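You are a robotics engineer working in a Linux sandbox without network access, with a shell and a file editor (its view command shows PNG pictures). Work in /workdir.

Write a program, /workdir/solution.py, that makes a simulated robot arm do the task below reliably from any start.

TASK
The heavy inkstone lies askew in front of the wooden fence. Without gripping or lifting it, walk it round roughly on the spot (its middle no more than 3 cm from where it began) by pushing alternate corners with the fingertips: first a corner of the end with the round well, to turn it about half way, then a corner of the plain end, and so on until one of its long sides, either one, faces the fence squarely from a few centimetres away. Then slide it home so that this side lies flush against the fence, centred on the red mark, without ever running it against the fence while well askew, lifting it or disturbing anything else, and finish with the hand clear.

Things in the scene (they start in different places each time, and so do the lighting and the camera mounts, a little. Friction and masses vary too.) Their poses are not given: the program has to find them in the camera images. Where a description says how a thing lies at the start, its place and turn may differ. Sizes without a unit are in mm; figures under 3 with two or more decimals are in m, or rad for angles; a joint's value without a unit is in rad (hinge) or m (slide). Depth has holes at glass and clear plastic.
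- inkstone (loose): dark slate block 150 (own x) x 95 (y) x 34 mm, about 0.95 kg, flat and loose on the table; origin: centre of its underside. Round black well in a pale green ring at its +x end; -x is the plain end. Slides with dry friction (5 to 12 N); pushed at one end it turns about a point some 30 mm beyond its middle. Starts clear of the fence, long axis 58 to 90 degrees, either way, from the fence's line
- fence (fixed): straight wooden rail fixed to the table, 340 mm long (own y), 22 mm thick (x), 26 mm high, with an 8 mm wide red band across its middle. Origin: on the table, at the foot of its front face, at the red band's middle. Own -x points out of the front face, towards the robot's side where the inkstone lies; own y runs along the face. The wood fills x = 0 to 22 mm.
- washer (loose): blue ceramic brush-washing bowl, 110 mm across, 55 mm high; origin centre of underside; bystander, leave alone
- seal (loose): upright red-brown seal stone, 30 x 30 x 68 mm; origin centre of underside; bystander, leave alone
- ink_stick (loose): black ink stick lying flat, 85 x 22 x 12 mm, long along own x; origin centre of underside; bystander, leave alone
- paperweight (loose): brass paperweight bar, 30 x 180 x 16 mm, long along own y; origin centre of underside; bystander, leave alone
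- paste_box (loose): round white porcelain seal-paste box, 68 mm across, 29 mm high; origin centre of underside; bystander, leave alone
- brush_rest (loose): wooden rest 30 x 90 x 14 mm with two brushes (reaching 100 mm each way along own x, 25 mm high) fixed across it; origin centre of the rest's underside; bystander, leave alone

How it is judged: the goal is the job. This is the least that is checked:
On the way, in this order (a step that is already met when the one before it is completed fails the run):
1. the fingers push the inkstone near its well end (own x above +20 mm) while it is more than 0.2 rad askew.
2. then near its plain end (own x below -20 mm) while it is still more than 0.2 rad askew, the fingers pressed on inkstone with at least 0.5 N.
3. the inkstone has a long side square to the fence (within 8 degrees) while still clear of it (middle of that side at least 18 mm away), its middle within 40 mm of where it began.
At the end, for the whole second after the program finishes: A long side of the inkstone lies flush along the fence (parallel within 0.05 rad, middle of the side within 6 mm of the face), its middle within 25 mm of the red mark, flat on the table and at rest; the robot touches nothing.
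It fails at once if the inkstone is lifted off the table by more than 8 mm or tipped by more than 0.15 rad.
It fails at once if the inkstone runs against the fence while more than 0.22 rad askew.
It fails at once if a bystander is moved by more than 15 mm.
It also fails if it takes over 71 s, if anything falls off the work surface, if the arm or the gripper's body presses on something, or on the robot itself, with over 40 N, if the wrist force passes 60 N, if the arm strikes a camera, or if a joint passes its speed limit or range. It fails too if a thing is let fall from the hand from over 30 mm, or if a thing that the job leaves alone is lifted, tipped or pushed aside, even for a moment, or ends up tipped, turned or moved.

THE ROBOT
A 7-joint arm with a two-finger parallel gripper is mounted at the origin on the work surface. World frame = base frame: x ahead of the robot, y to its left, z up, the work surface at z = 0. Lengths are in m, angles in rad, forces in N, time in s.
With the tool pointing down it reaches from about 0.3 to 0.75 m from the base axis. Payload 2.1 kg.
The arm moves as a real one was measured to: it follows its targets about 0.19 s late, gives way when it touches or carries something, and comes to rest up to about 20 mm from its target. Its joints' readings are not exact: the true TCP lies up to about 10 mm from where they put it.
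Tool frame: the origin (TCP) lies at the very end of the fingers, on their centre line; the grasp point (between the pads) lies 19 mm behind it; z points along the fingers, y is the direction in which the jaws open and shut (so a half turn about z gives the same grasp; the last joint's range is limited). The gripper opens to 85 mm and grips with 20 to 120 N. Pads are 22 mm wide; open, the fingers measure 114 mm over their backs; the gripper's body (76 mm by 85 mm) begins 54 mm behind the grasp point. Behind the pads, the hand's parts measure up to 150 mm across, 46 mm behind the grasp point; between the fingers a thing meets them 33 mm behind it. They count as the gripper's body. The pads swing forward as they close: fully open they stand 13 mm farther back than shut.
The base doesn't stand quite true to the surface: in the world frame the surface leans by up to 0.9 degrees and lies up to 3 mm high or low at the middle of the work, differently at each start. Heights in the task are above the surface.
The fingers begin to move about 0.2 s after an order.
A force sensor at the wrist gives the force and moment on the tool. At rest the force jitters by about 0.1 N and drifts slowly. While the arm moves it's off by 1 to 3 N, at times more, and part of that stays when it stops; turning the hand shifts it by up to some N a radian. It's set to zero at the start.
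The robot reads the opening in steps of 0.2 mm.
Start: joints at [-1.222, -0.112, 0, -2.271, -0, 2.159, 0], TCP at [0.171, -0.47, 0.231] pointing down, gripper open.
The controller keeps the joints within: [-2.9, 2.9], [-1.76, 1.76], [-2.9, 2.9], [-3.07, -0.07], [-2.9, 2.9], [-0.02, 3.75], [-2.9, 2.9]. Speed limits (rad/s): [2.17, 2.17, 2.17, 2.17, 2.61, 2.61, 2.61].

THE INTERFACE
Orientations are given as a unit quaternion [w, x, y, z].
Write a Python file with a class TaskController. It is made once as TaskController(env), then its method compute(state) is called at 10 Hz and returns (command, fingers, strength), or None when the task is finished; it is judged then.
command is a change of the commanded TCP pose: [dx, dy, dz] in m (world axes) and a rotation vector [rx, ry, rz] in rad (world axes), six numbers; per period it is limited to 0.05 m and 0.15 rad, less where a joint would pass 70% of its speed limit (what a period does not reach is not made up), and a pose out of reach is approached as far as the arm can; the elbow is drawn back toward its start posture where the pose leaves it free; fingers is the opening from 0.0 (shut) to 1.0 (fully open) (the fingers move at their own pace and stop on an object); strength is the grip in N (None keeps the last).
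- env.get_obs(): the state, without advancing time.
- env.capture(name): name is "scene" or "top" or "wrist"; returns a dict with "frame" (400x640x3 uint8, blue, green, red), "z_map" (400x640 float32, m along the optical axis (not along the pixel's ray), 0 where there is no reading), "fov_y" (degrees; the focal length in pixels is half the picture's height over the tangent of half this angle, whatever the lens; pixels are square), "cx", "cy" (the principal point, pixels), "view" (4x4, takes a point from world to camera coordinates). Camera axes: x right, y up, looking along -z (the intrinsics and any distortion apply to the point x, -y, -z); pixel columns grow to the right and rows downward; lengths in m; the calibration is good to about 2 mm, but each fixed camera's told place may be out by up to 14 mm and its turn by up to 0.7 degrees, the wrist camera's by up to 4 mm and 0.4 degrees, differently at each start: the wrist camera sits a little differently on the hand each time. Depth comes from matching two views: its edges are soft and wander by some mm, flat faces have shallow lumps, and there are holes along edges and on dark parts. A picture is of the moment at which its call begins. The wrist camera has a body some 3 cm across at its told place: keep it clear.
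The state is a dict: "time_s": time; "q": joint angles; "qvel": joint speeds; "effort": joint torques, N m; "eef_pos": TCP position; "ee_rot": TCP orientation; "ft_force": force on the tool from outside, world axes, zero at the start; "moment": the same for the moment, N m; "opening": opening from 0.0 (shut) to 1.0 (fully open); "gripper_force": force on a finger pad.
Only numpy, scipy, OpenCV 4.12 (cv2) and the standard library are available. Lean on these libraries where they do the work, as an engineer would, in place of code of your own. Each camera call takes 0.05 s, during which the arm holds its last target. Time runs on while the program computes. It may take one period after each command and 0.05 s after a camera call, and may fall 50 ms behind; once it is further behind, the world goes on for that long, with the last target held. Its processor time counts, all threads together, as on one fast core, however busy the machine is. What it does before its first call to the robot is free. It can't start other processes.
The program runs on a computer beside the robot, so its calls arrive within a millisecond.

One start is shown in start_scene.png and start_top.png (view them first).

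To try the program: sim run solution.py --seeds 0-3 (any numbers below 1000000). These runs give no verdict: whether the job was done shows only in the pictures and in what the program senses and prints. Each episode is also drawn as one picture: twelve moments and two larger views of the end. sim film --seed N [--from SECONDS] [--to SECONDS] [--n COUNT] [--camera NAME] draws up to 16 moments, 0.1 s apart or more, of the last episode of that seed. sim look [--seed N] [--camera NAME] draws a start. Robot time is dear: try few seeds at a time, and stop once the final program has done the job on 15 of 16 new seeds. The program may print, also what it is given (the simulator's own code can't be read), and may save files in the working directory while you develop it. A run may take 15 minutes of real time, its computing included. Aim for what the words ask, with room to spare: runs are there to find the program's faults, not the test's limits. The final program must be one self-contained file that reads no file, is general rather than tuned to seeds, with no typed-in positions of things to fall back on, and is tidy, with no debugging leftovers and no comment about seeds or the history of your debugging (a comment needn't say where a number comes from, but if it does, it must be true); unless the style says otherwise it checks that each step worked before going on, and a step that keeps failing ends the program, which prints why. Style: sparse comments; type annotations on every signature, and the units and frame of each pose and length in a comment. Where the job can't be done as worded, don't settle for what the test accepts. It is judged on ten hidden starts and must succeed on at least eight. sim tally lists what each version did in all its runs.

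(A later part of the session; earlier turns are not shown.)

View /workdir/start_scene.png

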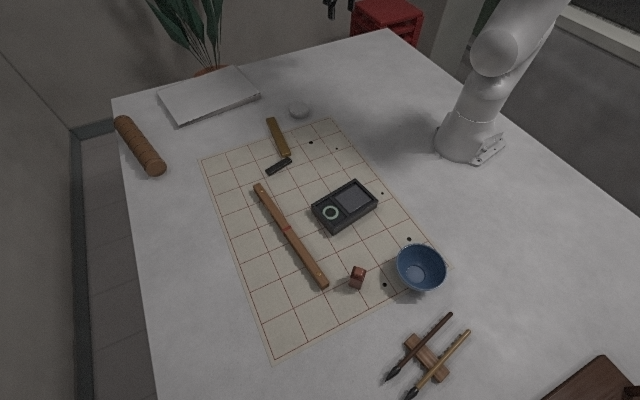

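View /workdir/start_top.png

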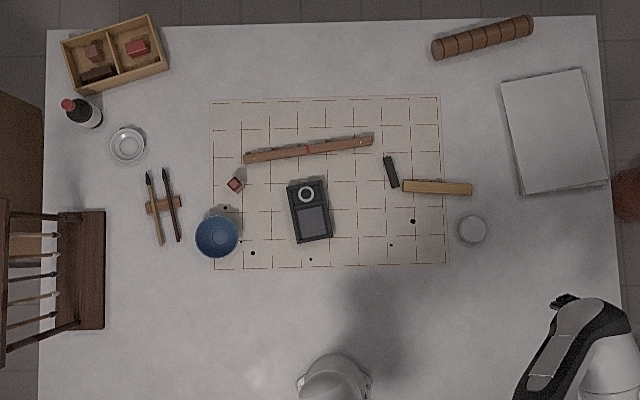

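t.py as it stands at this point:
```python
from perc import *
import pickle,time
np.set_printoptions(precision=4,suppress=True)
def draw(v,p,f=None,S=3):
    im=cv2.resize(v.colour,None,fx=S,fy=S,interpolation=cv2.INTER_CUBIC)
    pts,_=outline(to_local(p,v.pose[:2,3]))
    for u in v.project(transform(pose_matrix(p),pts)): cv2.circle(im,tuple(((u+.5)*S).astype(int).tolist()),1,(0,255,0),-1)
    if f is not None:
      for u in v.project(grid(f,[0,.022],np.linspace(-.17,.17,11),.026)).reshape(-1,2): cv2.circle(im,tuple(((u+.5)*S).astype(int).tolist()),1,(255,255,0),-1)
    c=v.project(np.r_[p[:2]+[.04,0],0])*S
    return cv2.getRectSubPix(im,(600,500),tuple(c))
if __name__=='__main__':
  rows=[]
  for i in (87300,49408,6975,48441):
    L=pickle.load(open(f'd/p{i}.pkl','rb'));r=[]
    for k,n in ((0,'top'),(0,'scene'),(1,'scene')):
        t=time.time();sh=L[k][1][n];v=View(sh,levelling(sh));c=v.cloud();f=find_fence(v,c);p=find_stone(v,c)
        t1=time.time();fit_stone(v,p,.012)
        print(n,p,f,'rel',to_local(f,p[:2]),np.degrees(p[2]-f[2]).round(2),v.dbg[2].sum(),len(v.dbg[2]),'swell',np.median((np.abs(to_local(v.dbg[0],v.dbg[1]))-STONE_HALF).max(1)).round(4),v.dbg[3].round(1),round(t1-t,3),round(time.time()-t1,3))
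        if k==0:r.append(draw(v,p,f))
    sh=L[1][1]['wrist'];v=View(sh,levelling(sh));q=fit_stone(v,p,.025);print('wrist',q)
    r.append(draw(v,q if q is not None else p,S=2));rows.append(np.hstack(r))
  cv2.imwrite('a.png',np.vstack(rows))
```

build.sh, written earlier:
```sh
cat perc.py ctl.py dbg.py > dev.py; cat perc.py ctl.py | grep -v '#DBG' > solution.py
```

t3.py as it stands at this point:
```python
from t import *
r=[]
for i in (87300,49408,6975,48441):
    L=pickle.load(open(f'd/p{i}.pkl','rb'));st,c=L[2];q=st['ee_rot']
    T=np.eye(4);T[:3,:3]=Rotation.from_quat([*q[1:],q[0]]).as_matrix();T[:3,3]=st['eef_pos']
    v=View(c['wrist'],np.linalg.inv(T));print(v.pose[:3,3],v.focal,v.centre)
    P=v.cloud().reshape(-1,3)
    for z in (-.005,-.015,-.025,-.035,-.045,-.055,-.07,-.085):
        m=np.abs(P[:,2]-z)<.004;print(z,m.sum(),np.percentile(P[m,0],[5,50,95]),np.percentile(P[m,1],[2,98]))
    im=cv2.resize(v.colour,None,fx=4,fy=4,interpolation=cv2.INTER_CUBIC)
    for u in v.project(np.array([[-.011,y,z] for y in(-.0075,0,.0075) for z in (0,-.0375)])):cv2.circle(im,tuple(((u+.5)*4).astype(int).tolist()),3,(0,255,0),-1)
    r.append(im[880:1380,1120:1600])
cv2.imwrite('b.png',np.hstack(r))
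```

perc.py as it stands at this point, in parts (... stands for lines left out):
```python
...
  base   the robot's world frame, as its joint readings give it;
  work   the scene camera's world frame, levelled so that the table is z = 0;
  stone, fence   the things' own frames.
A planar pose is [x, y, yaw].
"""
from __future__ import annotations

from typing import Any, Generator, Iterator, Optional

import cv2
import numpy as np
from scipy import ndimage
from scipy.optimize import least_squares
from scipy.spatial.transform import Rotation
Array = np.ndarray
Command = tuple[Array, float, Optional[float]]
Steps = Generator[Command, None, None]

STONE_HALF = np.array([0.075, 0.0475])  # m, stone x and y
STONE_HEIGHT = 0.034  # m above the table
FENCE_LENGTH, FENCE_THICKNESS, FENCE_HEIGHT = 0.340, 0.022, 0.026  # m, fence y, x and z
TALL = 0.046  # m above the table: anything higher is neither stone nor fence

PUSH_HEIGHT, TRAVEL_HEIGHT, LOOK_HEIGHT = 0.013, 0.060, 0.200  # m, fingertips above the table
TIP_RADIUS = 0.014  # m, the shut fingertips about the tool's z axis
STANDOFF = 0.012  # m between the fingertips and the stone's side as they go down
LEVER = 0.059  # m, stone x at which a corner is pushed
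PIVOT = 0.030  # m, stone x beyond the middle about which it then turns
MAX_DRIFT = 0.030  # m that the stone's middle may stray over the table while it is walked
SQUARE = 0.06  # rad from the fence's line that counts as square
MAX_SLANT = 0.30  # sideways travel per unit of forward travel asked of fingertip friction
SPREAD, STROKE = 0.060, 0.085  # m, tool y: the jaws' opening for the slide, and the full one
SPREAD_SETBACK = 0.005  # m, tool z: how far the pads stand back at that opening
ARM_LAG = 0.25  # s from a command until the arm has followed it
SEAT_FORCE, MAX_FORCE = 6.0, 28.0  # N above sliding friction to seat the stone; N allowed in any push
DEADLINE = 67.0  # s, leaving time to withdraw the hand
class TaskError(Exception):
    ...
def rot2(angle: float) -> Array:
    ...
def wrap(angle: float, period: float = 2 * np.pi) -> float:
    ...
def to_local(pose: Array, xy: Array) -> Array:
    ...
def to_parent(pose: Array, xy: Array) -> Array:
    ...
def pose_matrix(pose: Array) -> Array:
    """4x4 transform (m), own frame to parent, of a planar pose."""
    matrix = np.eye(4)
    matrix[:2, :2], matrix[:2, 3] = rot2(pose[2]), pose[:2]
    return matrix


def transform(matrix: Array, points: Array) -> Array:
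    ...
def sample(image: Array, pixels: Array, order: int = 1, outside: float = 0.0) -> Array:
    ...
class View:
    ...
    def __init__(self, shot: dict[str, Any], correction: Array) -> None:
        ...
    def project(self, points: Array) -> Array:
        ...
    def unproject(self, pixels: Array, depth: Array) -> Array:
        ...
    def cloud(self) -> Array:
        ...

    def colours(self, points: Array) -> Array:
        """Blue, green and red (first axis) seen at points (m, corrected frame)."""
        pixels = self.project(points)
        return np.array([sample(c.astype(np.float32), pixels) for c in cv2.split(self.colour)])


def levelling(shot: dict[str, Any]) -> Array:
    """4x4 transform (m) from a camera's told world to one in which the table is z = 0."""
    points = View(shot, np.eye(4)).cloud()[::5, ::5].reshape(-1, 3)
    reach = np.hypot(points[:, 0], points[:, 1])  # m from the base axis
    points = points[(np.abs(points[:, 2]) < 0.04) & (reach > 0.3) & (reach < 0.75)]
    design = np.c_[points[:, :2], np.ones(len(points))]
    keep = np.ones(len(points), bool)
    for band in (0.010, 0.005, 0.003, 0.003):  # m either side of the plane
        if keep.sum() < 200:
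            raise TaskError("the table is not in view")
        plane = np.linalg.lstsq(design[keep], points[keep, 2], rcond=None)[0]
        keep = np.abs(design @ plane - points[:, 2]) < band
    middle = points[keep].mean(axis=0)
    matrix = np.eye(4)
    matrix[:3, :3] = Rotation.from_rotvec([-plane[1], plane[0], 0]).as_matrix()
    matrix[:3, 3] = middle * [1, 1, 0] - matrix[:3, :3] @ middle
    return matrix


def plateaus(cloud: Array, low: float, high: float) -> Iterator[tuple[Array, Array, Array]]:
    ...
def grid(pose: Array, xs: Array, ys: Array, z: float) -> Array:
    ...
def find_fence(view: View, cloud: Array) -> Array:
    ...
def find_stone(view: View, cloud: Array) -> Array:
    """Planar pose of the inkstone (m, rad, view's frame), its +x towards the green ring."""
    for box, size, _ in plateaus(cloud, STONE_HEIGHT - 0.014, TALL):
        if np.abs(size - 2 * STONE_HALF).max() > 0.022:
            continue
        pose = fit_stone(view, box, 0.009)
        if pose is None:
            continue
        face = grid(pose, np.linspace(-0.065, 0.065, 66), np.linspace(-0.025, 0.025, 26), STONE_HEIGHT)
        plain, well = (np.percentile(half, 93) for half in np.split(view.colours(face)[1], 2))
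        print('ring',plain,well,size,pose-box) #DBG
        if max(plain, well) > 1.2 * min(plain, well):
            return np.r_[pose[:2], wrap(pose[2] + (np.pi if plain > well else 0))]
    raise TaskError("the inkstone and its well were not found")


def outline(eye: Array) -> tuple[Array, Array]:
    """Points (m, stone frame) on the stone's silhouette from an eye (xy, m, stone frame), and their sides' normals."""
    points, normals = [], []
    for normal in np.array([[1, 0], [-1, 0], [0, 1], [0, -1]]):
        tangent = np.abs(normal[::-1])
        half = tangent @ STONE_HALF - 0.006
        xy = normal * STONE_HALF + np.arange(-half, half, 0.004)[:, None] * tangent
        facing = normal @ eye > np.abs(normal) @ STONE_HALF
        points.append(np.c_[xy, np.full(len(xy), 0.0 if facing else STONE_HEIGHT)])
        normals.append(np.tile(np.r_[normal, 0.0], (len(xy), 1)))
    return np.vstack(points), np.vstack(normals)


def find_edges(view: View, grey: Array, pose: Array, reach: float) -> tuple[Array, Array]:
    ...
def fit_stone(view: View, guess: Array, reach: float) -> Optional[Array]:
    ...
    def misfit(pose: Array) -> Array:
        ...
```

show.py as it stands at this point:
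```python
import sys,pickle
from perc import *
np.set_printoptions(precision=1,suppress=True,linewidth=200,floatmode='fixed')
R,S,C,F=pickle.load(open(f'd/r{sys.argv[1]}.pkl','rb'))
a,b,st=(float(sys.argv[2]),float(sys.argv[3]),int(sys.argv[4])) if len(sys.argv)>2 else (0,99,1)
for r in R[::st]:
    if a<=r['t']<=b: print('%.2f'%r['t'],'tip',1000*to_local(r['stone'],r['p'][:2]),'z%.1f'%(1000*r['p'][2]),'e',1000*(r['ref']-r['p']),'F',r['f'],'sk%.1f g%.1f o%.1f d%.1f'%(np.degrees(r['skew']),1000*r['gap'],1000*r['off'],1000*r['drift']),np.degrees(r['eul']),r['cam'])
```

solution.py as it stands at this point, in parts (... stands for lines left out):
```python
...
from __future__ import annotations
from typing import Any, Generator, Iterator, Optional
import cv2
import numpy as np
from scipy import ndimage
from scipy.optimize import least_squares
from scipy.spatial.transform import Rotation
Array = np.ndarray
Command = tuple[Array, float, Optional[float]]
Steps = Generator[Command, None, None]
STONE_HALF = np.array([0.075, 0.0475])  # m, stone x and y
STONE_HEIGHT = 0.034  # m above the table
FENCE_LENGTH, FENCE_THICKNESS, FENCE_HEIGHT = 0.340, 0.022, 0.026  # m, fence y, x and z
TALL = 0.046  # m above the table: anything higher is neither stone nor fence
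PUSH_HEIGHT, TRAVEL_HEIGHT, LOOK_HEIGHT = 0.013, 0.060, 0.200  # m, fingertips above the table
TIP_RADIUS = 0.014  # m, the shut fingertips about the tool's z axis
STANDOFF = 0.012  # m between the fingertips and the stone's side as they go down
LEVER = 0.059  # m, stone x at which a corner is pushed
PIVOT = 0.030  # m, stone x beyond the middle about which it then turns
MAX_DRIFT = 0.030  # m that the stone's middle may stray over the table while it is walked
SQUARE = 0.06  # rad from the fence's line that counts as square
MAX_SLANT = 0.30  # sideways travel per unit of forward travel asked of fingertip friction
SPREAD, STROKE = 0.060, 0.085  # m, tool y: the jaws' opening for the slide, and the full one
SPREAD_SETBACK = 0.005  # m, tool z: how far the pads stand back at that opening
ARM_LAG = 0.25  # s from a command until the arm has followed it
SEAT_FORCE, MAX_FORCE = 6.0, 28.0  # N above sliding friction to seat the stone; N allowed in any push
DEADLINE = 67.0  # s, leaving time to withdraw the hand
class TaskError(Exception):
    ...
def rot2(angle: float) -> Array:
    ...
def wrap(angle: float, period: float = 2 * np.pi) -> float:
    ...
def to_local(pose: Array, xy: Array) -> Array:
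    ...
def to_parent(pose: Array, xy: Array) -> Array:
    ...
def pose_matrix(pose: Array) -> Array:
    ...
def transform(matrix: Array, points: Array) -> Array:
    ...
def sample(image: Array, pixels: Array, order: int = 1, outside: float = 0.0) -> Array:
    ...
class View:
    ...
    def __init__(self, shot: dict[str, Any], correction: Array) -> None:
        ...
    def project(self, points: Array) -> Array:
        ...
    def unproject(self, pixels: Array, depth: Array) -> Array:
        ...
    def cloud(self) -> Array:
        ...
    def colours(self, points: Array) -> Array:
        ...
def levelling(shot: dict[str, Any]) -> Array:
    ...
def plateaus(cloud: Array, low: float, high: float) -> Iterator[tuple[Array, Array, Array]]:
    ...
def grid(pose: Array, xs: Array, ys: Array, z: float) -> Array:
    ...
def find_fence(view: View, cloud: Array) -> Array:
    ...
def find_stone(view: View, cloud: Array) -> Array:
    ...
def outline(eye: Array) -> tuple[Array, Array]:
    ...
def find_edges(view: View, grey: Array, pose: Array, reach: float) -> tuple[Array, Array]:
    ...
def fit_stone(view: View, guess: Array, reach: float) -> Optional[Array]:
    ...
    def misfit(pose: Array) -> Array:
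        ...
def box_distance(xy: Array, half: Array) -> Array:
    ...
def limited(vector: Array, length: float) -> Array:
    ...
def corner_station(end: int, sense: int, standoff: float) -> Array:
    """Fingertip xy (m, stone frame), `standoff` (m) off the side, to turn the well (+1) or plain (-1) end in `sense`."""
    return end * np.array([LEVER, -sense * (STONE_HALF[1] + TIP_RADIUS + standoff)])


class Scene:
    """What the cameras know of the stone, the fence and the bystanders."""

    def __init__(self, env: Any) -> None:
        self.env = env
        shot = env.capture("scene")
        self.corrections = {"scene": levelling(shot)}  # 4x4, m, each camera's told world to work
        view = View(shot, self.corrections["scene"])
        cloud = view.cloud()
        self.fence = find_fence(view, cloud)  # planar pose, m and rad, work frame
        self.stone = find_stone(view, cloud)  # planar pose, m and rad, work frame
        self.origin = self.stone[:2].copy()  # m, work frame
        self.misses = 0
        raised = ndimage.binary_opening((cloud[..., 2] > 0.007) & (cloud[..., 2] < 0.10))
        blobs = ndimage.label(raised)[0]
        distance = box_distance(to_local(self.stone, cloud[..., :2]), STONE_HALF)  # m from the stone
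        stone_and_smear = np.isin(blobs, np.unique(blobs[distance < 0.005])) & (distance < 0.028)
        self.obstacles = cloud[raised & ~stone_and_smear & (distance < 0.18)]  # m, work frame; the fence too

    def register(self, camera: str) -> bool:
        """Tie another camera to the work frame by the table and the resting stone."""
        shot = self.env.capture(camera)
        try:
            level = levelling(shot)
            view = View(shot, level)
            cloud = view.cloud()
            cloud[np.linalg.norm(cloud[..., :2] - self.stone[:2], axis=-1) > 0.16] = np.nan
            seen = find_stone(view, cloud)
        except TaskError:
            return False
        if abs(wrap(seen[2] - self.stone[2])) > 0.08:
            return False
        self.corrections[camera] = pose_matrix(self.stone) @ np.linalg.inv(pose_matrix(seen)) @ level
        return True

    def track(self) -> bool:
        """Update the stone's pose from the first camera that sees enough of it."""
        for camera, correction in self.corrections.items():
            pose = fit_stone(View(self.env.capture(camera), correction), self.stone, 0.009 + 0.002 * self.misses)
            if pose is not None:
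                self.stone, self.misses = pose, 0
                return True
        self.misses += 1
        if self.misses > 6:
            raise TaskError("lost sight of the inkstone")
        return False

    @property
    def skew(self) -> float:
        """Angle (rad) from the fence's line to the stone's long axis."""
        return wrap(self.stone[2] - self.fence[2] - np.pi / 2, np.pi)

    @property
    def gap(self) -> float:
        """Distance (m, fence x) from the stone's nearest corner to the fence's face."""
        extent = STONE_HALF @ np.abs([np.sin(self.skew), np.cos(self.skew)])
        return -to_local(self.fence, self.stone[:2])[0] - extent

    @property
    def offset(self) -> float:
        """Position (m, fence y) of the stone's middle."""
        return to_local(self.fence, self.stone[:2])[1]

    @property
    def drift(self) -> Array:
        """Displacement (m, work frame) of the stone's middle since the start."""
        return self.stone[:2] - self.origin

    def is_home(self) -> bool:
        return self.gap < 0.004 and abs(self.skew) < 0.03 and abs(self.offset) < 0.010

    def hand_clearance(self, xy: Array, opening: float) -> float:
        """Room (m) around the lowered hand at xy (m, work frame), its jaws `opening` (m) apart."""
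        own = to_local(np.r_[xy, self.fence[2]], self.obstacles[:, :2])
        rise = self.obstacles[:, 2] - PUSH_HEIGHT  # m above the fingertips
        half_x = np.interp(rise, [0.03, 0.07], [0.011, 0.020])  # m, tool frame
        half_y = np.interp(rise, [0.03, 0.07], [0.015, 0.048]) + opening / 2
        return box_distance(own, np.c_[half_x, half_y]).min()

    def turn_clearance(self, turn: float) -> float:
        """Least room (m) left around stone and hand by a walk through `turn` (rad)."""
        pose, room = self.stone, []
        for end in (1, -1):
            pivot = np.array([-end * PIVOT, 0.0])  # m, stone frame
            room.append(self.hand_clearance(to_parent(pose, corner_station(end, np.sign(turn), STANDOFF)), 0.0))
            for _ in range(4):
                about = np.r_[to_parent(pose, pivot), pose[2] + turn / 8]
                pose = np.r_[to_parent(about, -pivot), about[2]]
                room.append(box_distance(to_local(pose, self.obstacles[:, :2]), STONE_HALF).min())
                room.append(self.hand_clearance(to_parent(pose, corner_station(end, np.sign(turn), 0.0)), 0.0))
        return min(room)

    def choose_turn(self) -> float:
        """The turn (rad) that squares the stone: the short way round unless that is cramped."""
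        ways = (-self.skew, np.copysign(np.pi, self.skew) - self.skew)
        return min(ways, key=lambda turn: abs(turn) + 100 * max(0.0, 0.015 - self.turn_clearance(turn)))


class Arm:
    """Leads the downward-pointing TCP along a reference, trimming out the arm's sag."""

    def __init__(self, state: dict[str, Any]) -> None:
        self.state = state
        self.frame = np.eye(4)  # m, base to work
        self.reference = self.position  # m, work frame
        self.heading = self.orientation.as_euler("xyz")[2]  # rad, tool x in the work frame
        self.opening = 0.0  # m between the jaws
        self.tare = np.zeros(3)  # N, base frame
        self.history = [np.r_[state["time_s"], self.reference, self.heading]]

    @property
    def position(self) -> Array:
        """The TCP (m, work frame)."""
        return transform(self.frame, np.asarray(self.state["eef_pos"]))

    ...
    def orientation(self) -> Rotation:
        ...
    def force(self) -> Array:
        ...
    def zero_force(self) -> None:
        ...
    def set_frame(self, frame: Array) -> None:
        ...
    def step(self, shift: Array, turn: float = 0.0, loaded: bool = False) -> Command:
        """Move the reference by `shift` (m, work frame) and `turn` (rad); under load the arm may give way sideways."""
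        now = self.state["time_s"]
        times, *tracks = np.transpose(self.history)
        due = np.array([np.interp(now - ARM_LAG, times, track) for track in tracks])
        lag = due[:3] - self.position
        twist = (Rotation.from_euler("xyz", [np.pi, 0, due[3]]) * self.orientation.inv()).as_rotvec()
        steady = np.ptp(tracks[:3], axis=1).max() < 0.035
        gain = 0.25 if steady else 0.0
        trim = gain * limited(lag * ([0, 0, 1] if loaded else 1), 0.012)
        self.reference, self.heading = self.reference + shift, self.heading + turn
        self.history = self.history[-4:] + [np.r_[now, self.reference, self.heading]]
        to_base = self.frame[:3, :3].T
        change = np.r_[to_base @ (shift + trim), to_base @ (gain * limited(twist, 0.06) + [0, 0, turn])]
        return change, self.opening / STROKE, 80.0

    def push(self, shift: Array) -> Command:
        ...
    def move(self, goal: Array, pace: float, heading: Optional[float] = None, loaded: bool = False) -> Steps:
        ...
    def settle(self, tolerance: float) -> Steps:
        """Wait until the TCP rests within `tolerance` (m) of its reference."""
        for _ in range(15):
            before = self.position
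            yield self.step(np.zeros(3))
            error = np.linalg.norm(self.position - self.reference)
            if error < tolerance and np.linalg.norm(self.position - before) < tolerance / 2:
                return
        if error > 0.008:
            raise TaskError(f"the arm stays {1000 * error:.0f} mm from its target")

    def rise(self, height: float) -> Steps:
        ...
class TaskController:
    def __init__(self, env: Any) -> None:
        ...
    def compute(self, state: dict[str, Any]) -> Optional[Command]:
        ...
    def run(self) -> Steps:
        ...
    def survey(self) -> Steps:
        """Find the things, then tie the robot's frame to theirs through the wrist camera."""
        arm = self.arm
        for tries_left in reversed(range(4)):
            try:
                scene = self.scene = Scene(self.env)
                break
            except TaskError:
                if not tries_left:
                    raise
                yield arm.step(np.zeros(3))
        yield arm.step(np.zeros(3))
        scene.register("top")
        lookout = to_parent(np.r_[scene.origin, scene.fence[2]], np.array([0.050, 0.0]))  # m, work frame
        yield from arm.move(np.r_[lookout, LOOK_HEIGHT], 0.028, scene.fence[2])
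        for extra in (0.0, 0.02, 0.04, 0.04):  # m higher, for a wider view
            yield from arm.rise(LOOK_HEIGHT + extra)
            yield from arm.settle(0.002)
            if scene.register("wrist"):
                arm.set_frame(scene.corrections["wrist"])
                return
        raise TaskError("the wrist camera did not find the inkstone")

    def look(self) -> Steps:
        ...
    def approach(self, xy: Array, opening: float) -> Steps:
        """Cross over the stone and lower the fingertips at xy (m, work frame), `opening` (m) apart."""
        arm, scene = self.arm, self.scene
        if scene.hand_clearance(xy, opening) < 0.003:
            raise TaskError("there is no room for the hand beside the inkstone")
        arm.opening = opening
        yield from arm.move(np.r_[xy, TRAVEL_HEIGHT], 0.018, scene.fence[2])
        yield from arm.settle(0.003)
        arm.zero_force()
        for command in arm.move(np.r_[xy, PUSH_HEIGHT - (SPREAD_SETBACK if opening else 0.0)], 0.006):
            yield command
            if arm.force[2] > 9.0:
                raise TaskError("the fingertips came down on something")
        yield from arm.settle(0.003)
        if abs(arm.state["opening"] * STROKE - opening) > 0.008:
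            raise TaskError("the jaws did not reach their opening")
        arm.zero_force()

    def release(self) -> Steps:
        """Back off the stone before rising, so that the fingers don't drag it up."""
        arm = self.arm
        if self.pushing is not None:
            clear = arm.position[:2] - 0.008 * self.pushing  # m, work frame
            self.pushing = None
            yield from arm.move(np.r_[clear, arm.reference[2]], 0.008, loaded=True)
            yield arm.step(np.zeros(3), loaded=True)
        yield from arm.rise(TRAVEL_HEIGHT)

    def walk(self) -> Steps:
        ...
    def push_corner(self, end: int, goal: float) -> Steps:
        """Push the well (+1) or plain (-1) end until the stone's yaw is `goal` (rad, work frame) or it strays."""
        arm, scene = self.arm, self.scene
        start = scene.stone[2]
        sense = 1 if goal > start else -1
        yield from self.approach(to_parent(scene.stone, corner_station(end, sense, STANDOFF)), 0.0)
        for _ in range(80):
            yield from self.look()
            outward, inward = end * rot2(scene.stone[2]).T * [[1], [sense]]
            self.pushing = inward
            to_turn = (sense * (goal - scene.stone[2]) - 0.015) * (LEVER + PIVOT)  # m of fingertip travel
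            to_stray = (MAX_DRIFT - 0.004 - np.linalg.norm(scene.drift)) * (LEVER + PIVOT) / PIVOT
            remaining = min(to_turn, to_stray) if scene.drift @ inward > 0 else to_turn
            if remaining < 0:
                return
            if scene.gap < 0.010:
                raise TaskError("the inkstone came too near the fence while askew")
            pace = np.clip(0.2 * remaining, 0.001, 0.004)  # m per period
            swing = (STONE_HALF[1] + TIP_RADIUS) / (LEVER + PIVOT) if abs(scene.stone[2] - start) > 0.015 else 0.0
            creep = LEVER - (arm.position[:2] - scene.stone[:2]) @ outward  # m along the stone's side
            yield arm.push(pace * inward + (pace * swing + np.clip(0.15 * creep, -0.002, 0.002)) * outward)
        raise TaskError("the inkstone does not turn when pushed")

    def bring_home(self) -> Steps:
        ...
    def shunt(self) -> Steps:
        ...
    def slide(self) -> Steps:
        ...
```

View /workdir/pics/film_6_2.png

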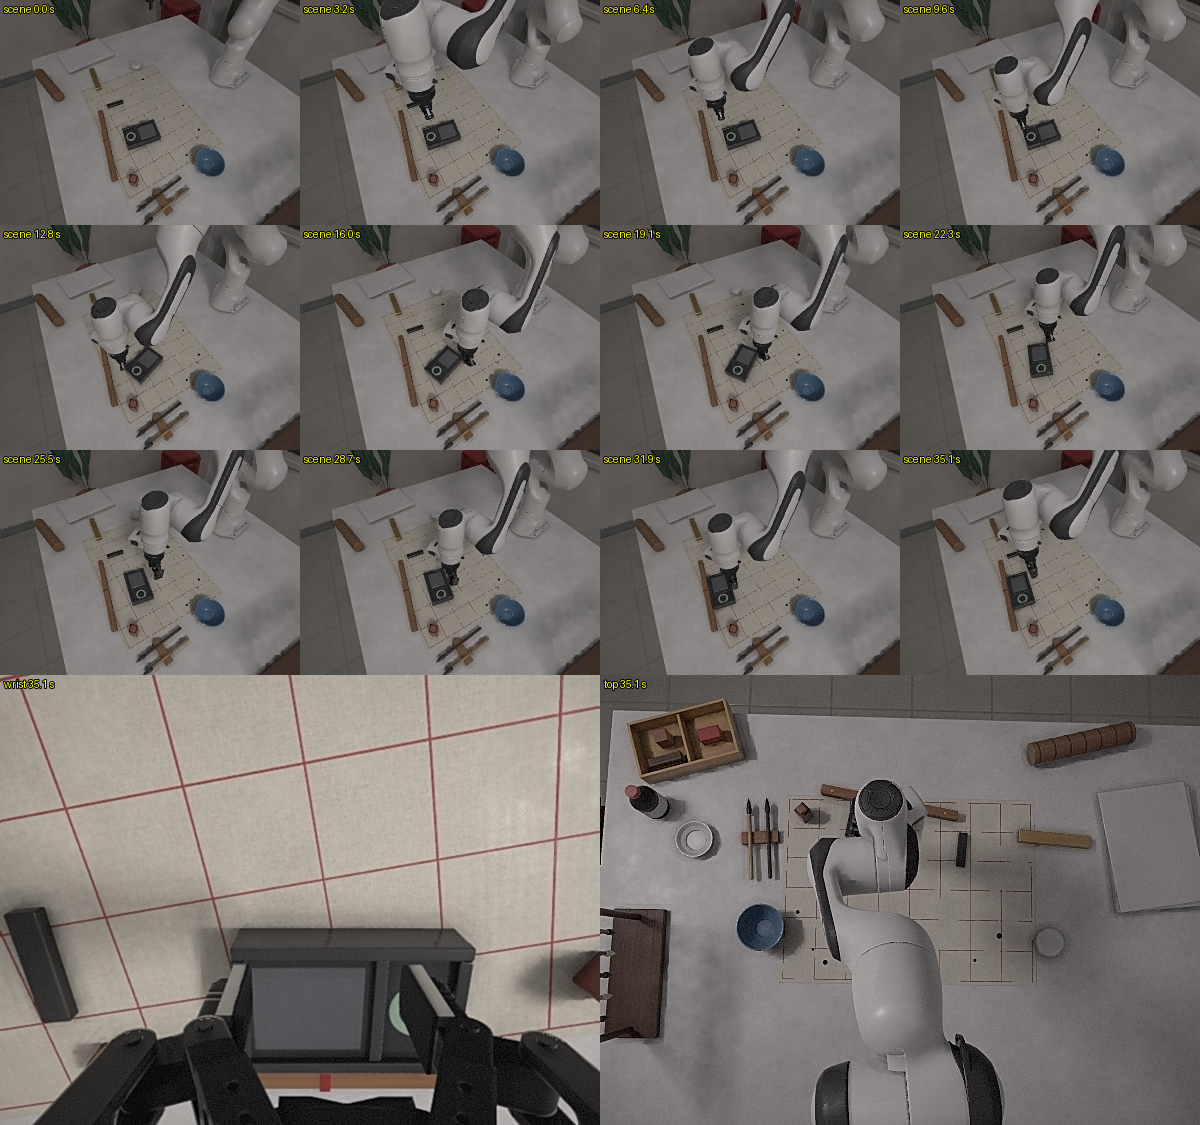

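```bash
cd /workdir; ls -la d; cat > t5.py <<'E'
from t import *
for i in (87300,49408,6975,48441):
  L=pickle.load(open(f'd/p{i}.pkl','rb'))
  for st,c in L[1:]:
    q=st['ee_rot']
    T=np.eye(4);T[:3,:3]=Rotation.from_quat([*q[1:],q[0]]).as_matrix();T[:3,3]=st['eef_pos']
    P=View(c['wrist'],np.linalg.inv(T)).cloud()
    p=P[(np.abs(P-[-.011,0,-.02])<[.008,.02,.012]).all(-1)]
    x=np.percentile(p[:,0],15); f=p[p[:,0]<x+.0015]
    print(i,len(p),len(f),1000*(np.median(f[:,:2],0)+[.011,0]))
R,S,C,F=pickle.load(open('d/r47551.pkl','rb'));ims=[]
for k,n,sh in S[3:]:
    v=View(sh,C[n]);p=fit_stone(v,R[k-1]['stone'],.009);g,e,inl,w,_=v.dbg
    im=cv2.resize(v.colour,None,fx=5,fy=5,interpolation=cv2.INTER_CUBIC)
    e,nn=find_edges(v,cv2.GaussianBlur(v.colour[...,2].astype('f'),(0,0),.7),R[k-1]['stone'],.009)
    eye=to_local(g,v.pose[:2,3]);z=np.where(nn@eye>np.abs(nn)@STONE_HALF,0,.034)
    for u in v.project(np.c_[e,z]): cv2.circle(im,tuple(((u+.5)*5).astype(int).tolist()),2,(0,255,0),-1)
    im=cv2.getRectSubPix(im,(450,450),tuple(v.project(np.r_[g[:2],.017])*5));cv2.putText(im,'%.1f %d %.1f'%(R[k]['t'],inl.sum(),w),(5,20),0,.6,(0,255,255));ims.append(cv2.convertScaleAbs(im,alpha=1.5))
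cv2.imwrite('a.png',np.vstack([np.hstack(ims[i:i+4]) for i in (0,4,8)]))
E
python3 t5.py
```

View /workdir/a.png

```text
total 91144
drwxr-xr-x 2 agent agent     4096 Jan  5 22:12 .
drwxr-xr-x 4 agent agent     4096 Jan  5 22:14 ..
-rw-r--r-- 1 agent agent 16132619 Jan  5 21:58 p48441.pkl
-rw-r--r-- 1 agent agent 16132619 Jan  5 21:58 p49408.pkl
-rw-r--r-- 1 agent agent 16132619 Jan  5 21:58 p6975.pkl
-rw-r--r-- 1 agent agent 16132619 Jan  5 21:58 p87300.pkl
-rw-r--r-- 1 agent agent 28783698 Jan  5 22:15 r47551.pkl
87300 1838 983 [ 2.0901 -0.662 ]
87300 1775 977 [ 2.152  -0.6268]
49408 1869 935 [1.3548 3.1006]
49408 1849 938 [1.3944 3.3507]
6975 1865 971 [ 3.0465 -0.215 ]
6975 1858 964 [ 3.1064 -0.1418]
48441 1663 866 [-0.399   0.6548]
48441 1673 927 [-0.3021  0.4031]
```

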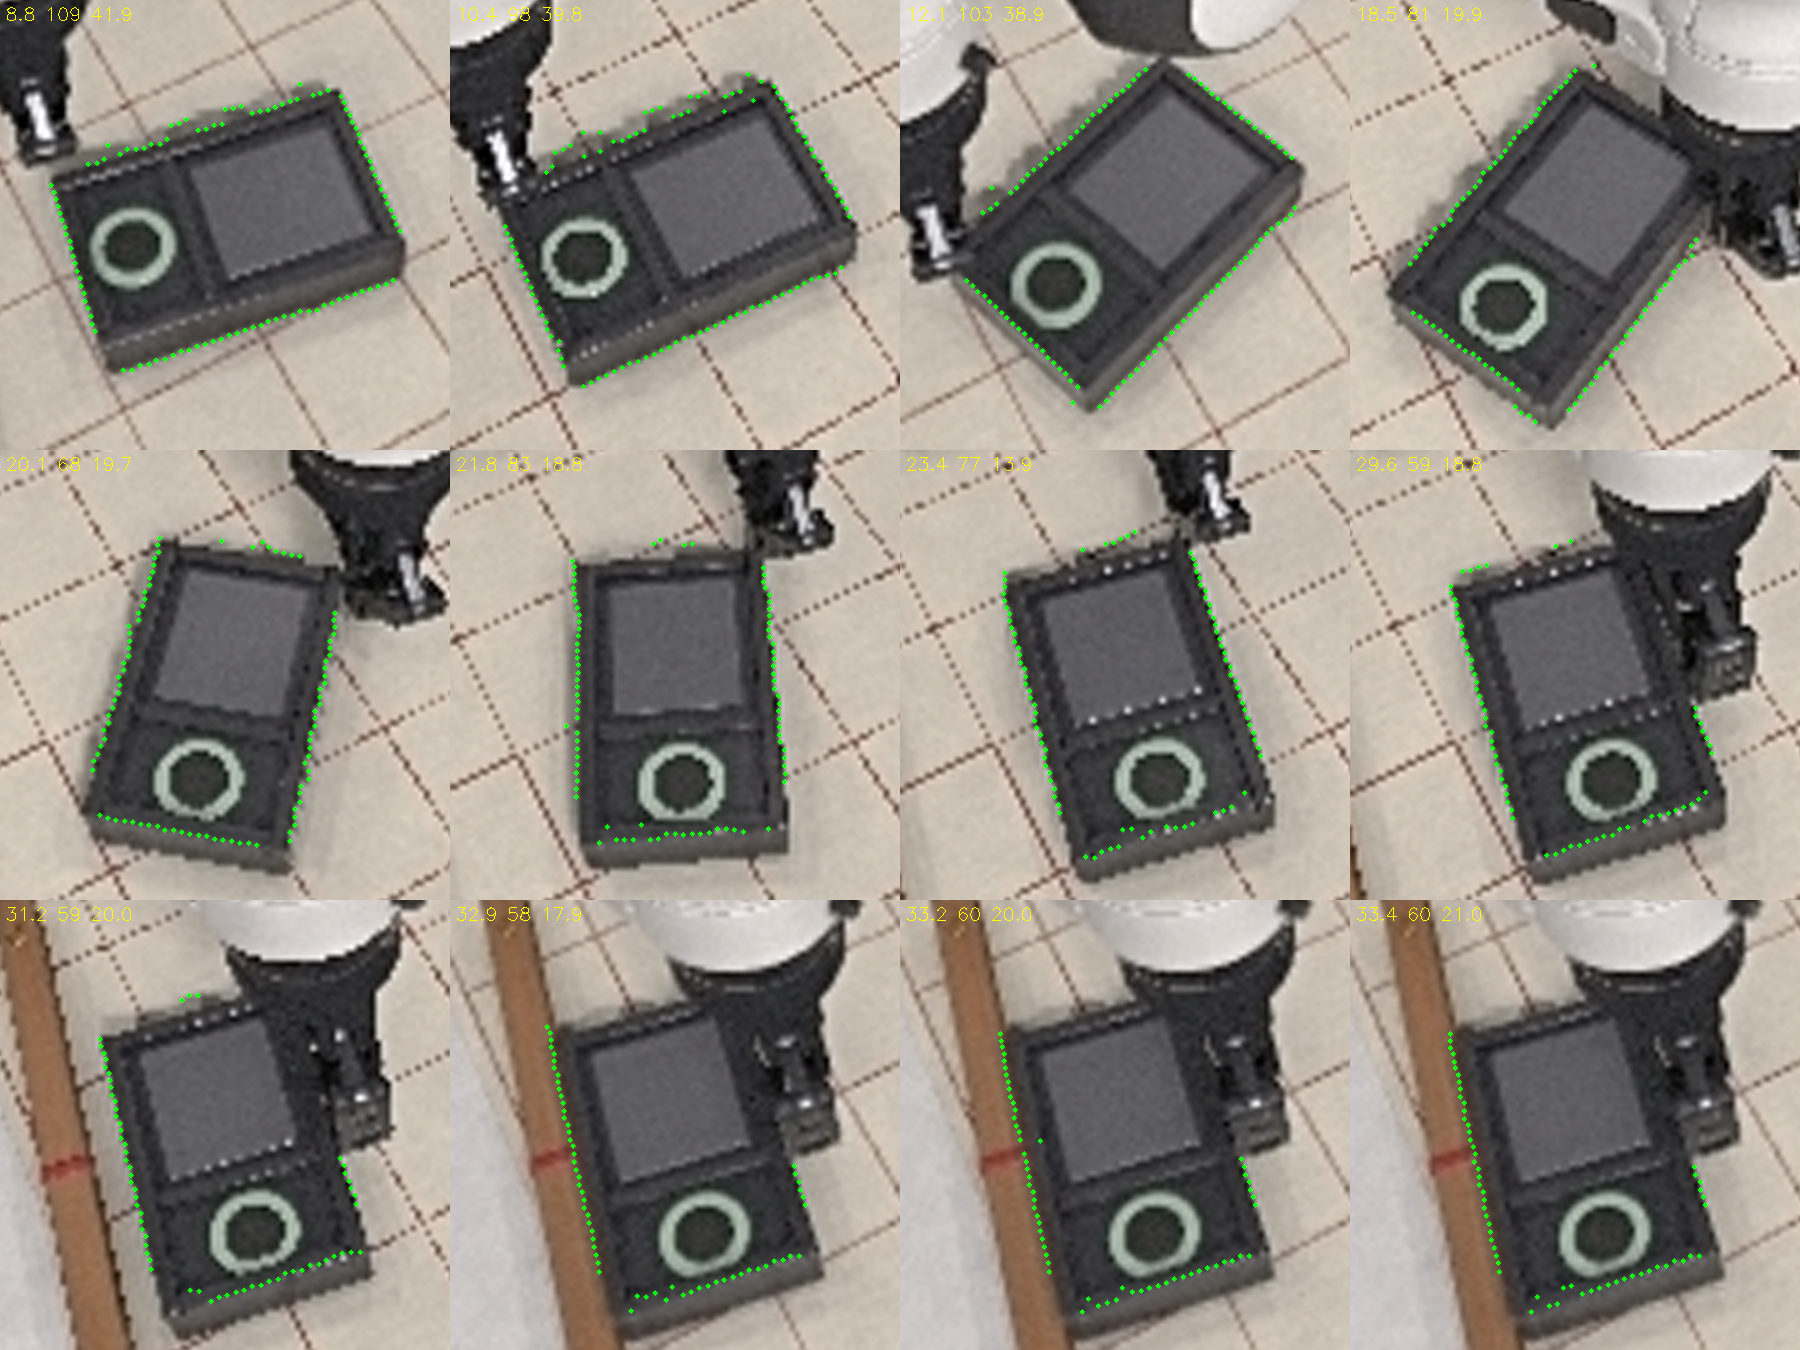

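```bash
cd /workdir; python3 - <<'E'
s=open('perc.py').read()
a=s.index("def outline(")
s=s[:a]+'''def probe_outline(view: View, pose: Array, reach: float, level: float) -> tuple[Array, Array, Array]:
    """Unhidden lines that cross the stone's silhouette, `reach` (m) each way.

    Sides that face the camera are crossed `level` (m) above the table, the others at their top edge.
    Returns the lines' points (m, view's frame), the heights seen there (m, NaN in holes) and the
    sides' normals (stone frame).
    """
    eye = to_local(pose, view.pose[:2, 3])  # m, stone frame
    points, normals = [], []
    for normal in np.array([[1, 0], [-1, 0], [0, 1], [0, -1]]):
        tangent = np.abs(normal[::-1])
        half = tangent @ STONE_HALF - 0.006
        xy = normal * STONE_HALF + np.arange(-half, half, 0.004)[:, None] * tangent
        facing = normal @ eye > np.abs(normal) @ STONE_HALF
        points.append(np.c_[xy, np.full(len(xy), level if facing else STONE_HEIGHT)])
        normals.append(np.tile(np.r_[normal, 0.0], (len(xy), 1)))
    points, normals = np.vstack(points), np.vstack(normals)
    offsets = np.arange(-reach, reach, 0.0005)  # m along the normals
    lines = transform(pose_matrix(pose), points[:, None] + offsets[:, None] * normals[:, None])
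    pixels = view.project(lines)
    depth = sample(view.depth, pixels, order=0, outside=-1.0)
    heights = view.unproject(pixels, np.where(depth > 0, depth, np.nan))[..., 2]
    shown = ~((depth < 0) | (heights > TALL)).any(axis=1) & ((depth > 0).mean(axis=1) > 0.5)
    return lines[shown], heights[shown], normals[shown, :2]


def depth_edges(view: View, pose: Array) -> tuple[Array, Array]:
    """Where the height steps down around the stone: xy (m, view's frame) and normals (stone frame)."""
    lines, heights, normals = probe_outline(view, pose, 0.018, STONE_HEIGHT / 2)
    votes = np.cumsum(np.nan_to_num(np.sign(heights - STONE_HEIGHT / 2)), axis=1)
    best = votes.max(axis=1)
    ties = (votes == best[:, None])[..., None]
    edges = (lines * ties).sum(axis=1) / ties.sum(axis=1)
    stepped = (best >= 4) & (best - votes[:, -1] >= 4)
    return edges[stepped, :2], normals[stepped]


def colour_edges(view: View, pose: Array) -> tuple[Array, Array]:
    """Where dark stone meets lighter table: xy (m, view's frame) and normals (stone frame)."""
    lines, heights, normals = probe_outline(view, pose, 0.008, 0.0)
    profile = sample(view.colour[..., 2].astype(np.float32), view.project(lines)) + 20.0
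    slope = ndimage.gaussian_filter1d(profile, 3, axis=1, order=1)
    crest = np.where(slope == ndimage.maximum_filter1d(slope, 5, axis=1), slope, 0.0)[:, 6:-6]
    inside, outside = profile[:, :-12], profile[:, 12:]
    rows, peak = np.arange(len(lines)), (crest / inside).argmax(axis=1)
    distinct = ((outside > 1.2 * inside) & (crest > 0))[rows, peak] & (heights[:, -1] < STONE_HEIGHT / 2)
    return lines[rows, peak + 6, :2][distinct], normals[distinct]


def fit_rectangle(edges: Array, normals: Array, guess: Array, noise: float) -> Optional[Array]:
    """The stone's planar pose (m, rad, edges' frame) from edges good to `noise` (m); None if they don't fix it."""

    def misfit(pose: Array) -> Array:
        return np.sum(to_local(pose, edges) * normals, axis=1) - np.abs(normals) @ STONE_HALF

    if len(edges) < 20:
        return None
    pose = least_squares(misfit, guess, loss="soft_l1", f_scale=noise, x_scale=[1, 1, 15], max_nfev=20).x
    inliers = np.abs(misfit(pose)) < 3 * noise
    own, sides = to_local(pose, edges[inliers]), normals[inliers]
    jacobian = np.c_[sides, (own[:, 0] * sides[:, 1] - own[:, 1] * sides[:, 0]) / STONE_HALF[1]]
    fixed = np.linalg.eigvalsh(jacobian.T @ jacobian)[0] > 3.0
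    return pose if fixed and inliers.mean() > 0.7 else None


def fit_stone(view: View, guess: Array) -> Optional[Array]:
    """Refine the stone's planar pose (m, rad, view's frame): depth picks the right edges, colour sharpens them."""
    rough = fit_rectangle(*depth_edges(view, guess), guess, 0.002)
    return None if rough is None else fit_rectangle(*colour_edges(view, rough), rough, 0.001)


def mount_error(view: View) -> Array:
    """How far (m, tool frame) the wrist camera sees the shut pads from where they are; `view` is in the tool frame."""
    face = np.array([-0.011, 0.0, -0.020])  # m, tool frame: middle of the pads' side facing the camera
    cloud = view.cloud()
    points = cloud[(np.abs(cloud - face) < [0.008, 0.020, 0.012]).all(axis=-1)]
    if len(points) < 300:
        raise TaskError("the wrist camera does not see the shut pads")
    nearest = points[points[:, 0] < np.percentile(points[:, 0], 15) + 0.0015]
    return (np.median(nearest, axis=0) - face) * [1, 1, 0]
'''
s=s.replace("fit_stone(view, box, 0.009)","fit_stone(view, box)")
s=s.replace("keep = np.ones(len(points), bool)","keep = np.abs(points[:, 2] - np.percentile(points[:, 2], 35)) < 0.018")
s=s.replace("0.013, 0.060, 0.200","0.016, 0.065, 0.200").replace("STANDOFF = 0.012","STANDOFF = 0.014").replace("LEVER = 0.059","LEVER = 0.062")
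s=s.replace("MAX_DRIFT =","SWING = 0.8  # fingertip travel towards the stone's end per unit of travel into its side\nMAX_DRIFT =")
open('perc.py','w').write(s)

s=open('ctl.py').read()
s=s.replace("np.array([LEVER, -sense","np.array([LEVER - SWING * standoff / 2, -sense")
s=s.replace("self.stone, 0.009 + 0.002 * self.misses)","self.stone)")
a=s.index("    def register");b=s.index("    def track")
s=s[:a]+'''    def register(self, camera: str) -> bool:
        """Tie another camera to the work frame, or renew the tie, by the table and the resting stone."""
        shot = self.env.capture(camera)
        try:
            level = levelling(shot, self.corrections.get(camera, np.eye(4)))
            view = View(shot, level)
            if camera in self.corrections:
                seen = fit_stone(view, self.stone)
            else:
                cloud = view.cloud()
                cloud[np.linalg.norm(cloud[..., :2] - self.stone[:2], axis=-1) > 0.16] = np.nan
                seen = find_stone(view, cloud)
        except TaskError:
            return False
        if seen is None or abs(wrap(seen[2] - self.stone[2])) > 0.08:
            return False
        print('reg',camera,seen-self.stone,round(level[2]@np.r_[seen[:2],0,1],4)) #DBG
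        self.corrections[camera] = pose_matrix(self.stone) @ np.linalg.inv(pose_matrix(seen)) @ level
        return True

'''+s[b:]
s=s.replace('{"scene": levelling(shot)}','{"scene": levelling(shot, np.eye(4))}')
a=s.index("        lookout = to_parent");b=s.index("    def look(")
s=s[:a]+'''        facing_fence = np.r_[scene.origin, scene.fence[2]]  # planar pose, m and rad, work frame
        for beyond, height, pace in LOOKOUTS:
            yield from arm.move(np.r_[to_parent(facing_fence, np.array([beyond, 0.0])), height], pace, scene.fence[2])
            for _ in range(4):
                yield from arm.settle(0.008)
                if scene.register("wrist"):
                    break
                yield from arm.rise(arm.reference[2] + 0.02)
            else:
                raise TaskError("the wrist camera did not find the inkstone")
            arm.set_frame(scene.corrections["wrist"])
        yield arm.step(np.zeros(3))
        tool = arm.tool_pose
        frame = scene.corrections["wrist"].copy()
        frame[:3, 3] += (frame @ tool)[:3, :3] @ mount_error(View(self.env.capture("wrist"), np.linalg.inv(tool)))
        print('mount',frame[:3,3]-arm.frame[:3,3]) #DBG
        arm.set_frame(frame)

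'''+s[b:]
a=s.index("    @property\n    def position");b=s.index("    @property\n    def force")
s=s[:a]+'''    @property
    def tool_pose(self) -> Array:
        """4x4 transform (m), tool to base frame."""
        matrix = np.eye(4)
        matrix[:3, :3] = Rotation.from_quat(np.roll(self.state["ee_rot"], -1)).as_matrix()
        matrix[:3, 3] = self.state["eef_pos"]
        return matrix

    @property
    def position(self) -> Array:
        """The TCP (m, work frame)."""
        return (self.frame @ self.tool_pose)[:3, 3]

    @property
    def orientation(self) -> Rotation:
        """Tool to work frame."""
        return Rotation.from_matrix((self.frame @ self.tool_pose)[:3, :3])

'''+s[b:]
s=s.replace('''        trim = gain * limited(lag * ([0, 0, 1] if loaded else 1), 0.012)
''','''        if loaded:
            # Friction pins the fingertips to the stone; trimming small height errors would only wind the arm up.
            lag = np.array([0.0, 0.0, lag[2] - np.clip(lag[2], -0.005, 0.004)])
        trim = gain * limited(lag, 0.012)
''')
s=s.replace("np.linalg.norm(self.position - before) < tolerance / 2","np.linalg.norm(self.position - before) < 0.0012")
s=s.replace('''        if error > 0.008:''','''        if error > 0.010:''')
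a=s.index("        yield from arm.settle(0.003)\n        arm.zero_force()\n        for command");b=s.index('        if abs(arm.state["opening"]')
s=s[:a]+'''        yield from arm.settle(0.004)
        arm.zero_force()
        height = PUSH_HEIGHT - (SPREAD_SETBACK if opening else 0.0)  # m, work frame
        for command in chain(arm.move(np.r_[xy, height], 0.005), arm.settle(0.005)):
            yield command
            if arm.force[2] > 8.0:
                raise TaskError("the fingertips came down on something")
'''+s[b:]
s=s.replace("- 0.008 * self.pushing","- 0.014 * self.pushing")
a=s.index("            swing = (STONE_HALF");b=s.index('        raise TaskError("the inkstone does not turn')
s=s[:a]+'''            tip = end * to_local(scene.stone, arm.position[:2])  # m, stone frame, turned to the pushed end
            standoff = max(abs(tip[1]) - STONE_HALF[1] - TIP_RADIUS, 0.0)
            creep = LEVER - SWING * standoff / 2 - tip[0]
            yield arm.push(pace * (inward + np.clip(SWING + creep / 0.010, -0.3, 1.4) * outward))
'''+s[b:]
s=s.replace('''        start = scene.stone[2]
        sense = 1 if goal > start else -1''','''        sense = 1 if goal > scene.stone[2] else -1''')
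open('ctl.py','w').write(s)

s=open('perc.py').read()
s=s.replace("from typing import","from itertools import chain\nfrom typing import")
s=s.replace("PUSH_HEIGHT, TRAVEL_HEIGHT, LOOK_HEIGHT = 0.016, 0.065, 0.200  # m, fingertips above the table\n","""PUSH_HEIGHT, TRAVEL_HEIGHT = 0.016, 0.065  # m, fingertips above the table
# The TCP for the wrist camera's looks: m beyond the stone's middle (fence x), m above the table, m per period.
LOOKOUTS = ((0.050, 0.200, 0.028), (0.010, 0.085, 0.015))
""")
s=s.replace('''def levelling(shot: dict[str, Any]) -> Array:
    """4x4 transform (m) from a camera's told world to one in which the table is z = 0."""
    points = View(shot, np.eye(4))''','''def levelling(shot: dict[str, Any], correction: Array) -> Array:
    """Amend a `correction` (4x4, m) of a camera's told world so that the table is z = 0."""
    points = View(shot, correction)''').replace("@ middle\n    return matrix\n","@ middle\n    return matrix @ correction\n")
open('perc.py','w').write(s)
E
sh build.sh
cat > ov.py <<'E'
import sys,pickle
from solution import *
np.set_printoptions(precision=1,suppress=True)
R,S,C,F=pickle.load(open(f'd/r{sys.argv[1]}.pkl','rb'));ims=[]
for k,n,sh in S[-12:]:
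    v=View(sh,C[n]);g=R[k-1]['stone']
    for _ in range(3):
        d=fit_rectangle(*depth_edges(v,g),g,.002)
        if d is not None:g=d
    p=fit_stone(v,g)
    print(n,'%.1f'%R[k]['t'],None if p is None else (1000*to_local(F,p[:2]),1000*(p-g)))
    if p is not None:g=p
    Z=5 if n!='wrist' else 1
    im=cv2.convertScaleAbs(cv2.resize(v.colour,None,fx=Z,fy=Z,interpolation=cv2.INTER_CUBIC),alpha=1.4)
    for f,l,col in((depth_edges,.017,(0,0,255)),(colour_edges,0,(0,255,0))):
        e,nn=f(v,g);eye=to_local(g,v.pose[:2,3]);z=np.where(nn@eye>np.abs(nn)@STONE_HALF,l,.034)
        for u in v.project(np.c_[e,z]): cv2.circle(im,tuple(((u+.5)*Z).astype(int).tolist()),2,col,-1)
    cv2.polylines(im,[((v.project(np.c_[to_parent(g,STONE_HALF*[[1,1],[1,-1],[-1,-1],[-1,1]]),[.034]*4])+.5)*Z).astype('int32')],True,(255,255,0))
    im=cv2.getRectSubPix(im,(450,450),tuple(v.project(np.r_[g[:2],.017])*Z));cv2.putText(im,'%.1f %s'%(R[k]['t'],p is not None),(5,20),0,.6,(255,0,0));ims.append(im)
cv2.imwrite('a.png',np.vstack([np.hstack(ims[i:i+4]) for i in (0,4,8)]))
E
python3 ov.py 47551
```

View /workdir/a.png

```text
scene 10.4 (array([-149.1,   29.2]), array([-1.1, -0.1,  5.1]))
scene 12.1 (array([-145.6,   43.6]), array([-0. , -0.2, -3.2]))
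scene 18.5 (array([-143.6,   41.2]), array([ 0.4, -0.2,  2.4]))
scene 20.1 (array([-140.9,   25.4]), array([ 0.3, -1.6, 10.2]))
scene 21.8 (array([-137.7,   18.5]), array([-0.4, -0.2, -0.9]))
scene 23.4 (array([-126.7,   20.5]), array([-0.6, -0.1,  4.6]))
scene 29.6 (array([-121.6,   21. ]), array([-0.6, -0. ,  5.8]))
scene 31.2 (array([-65.5,  15.4]), array([-0.7,  0.4, -1.4]))
scene 32.9 None
scene 33.2 None
scene 33.4 None
scene 34.5 None
```

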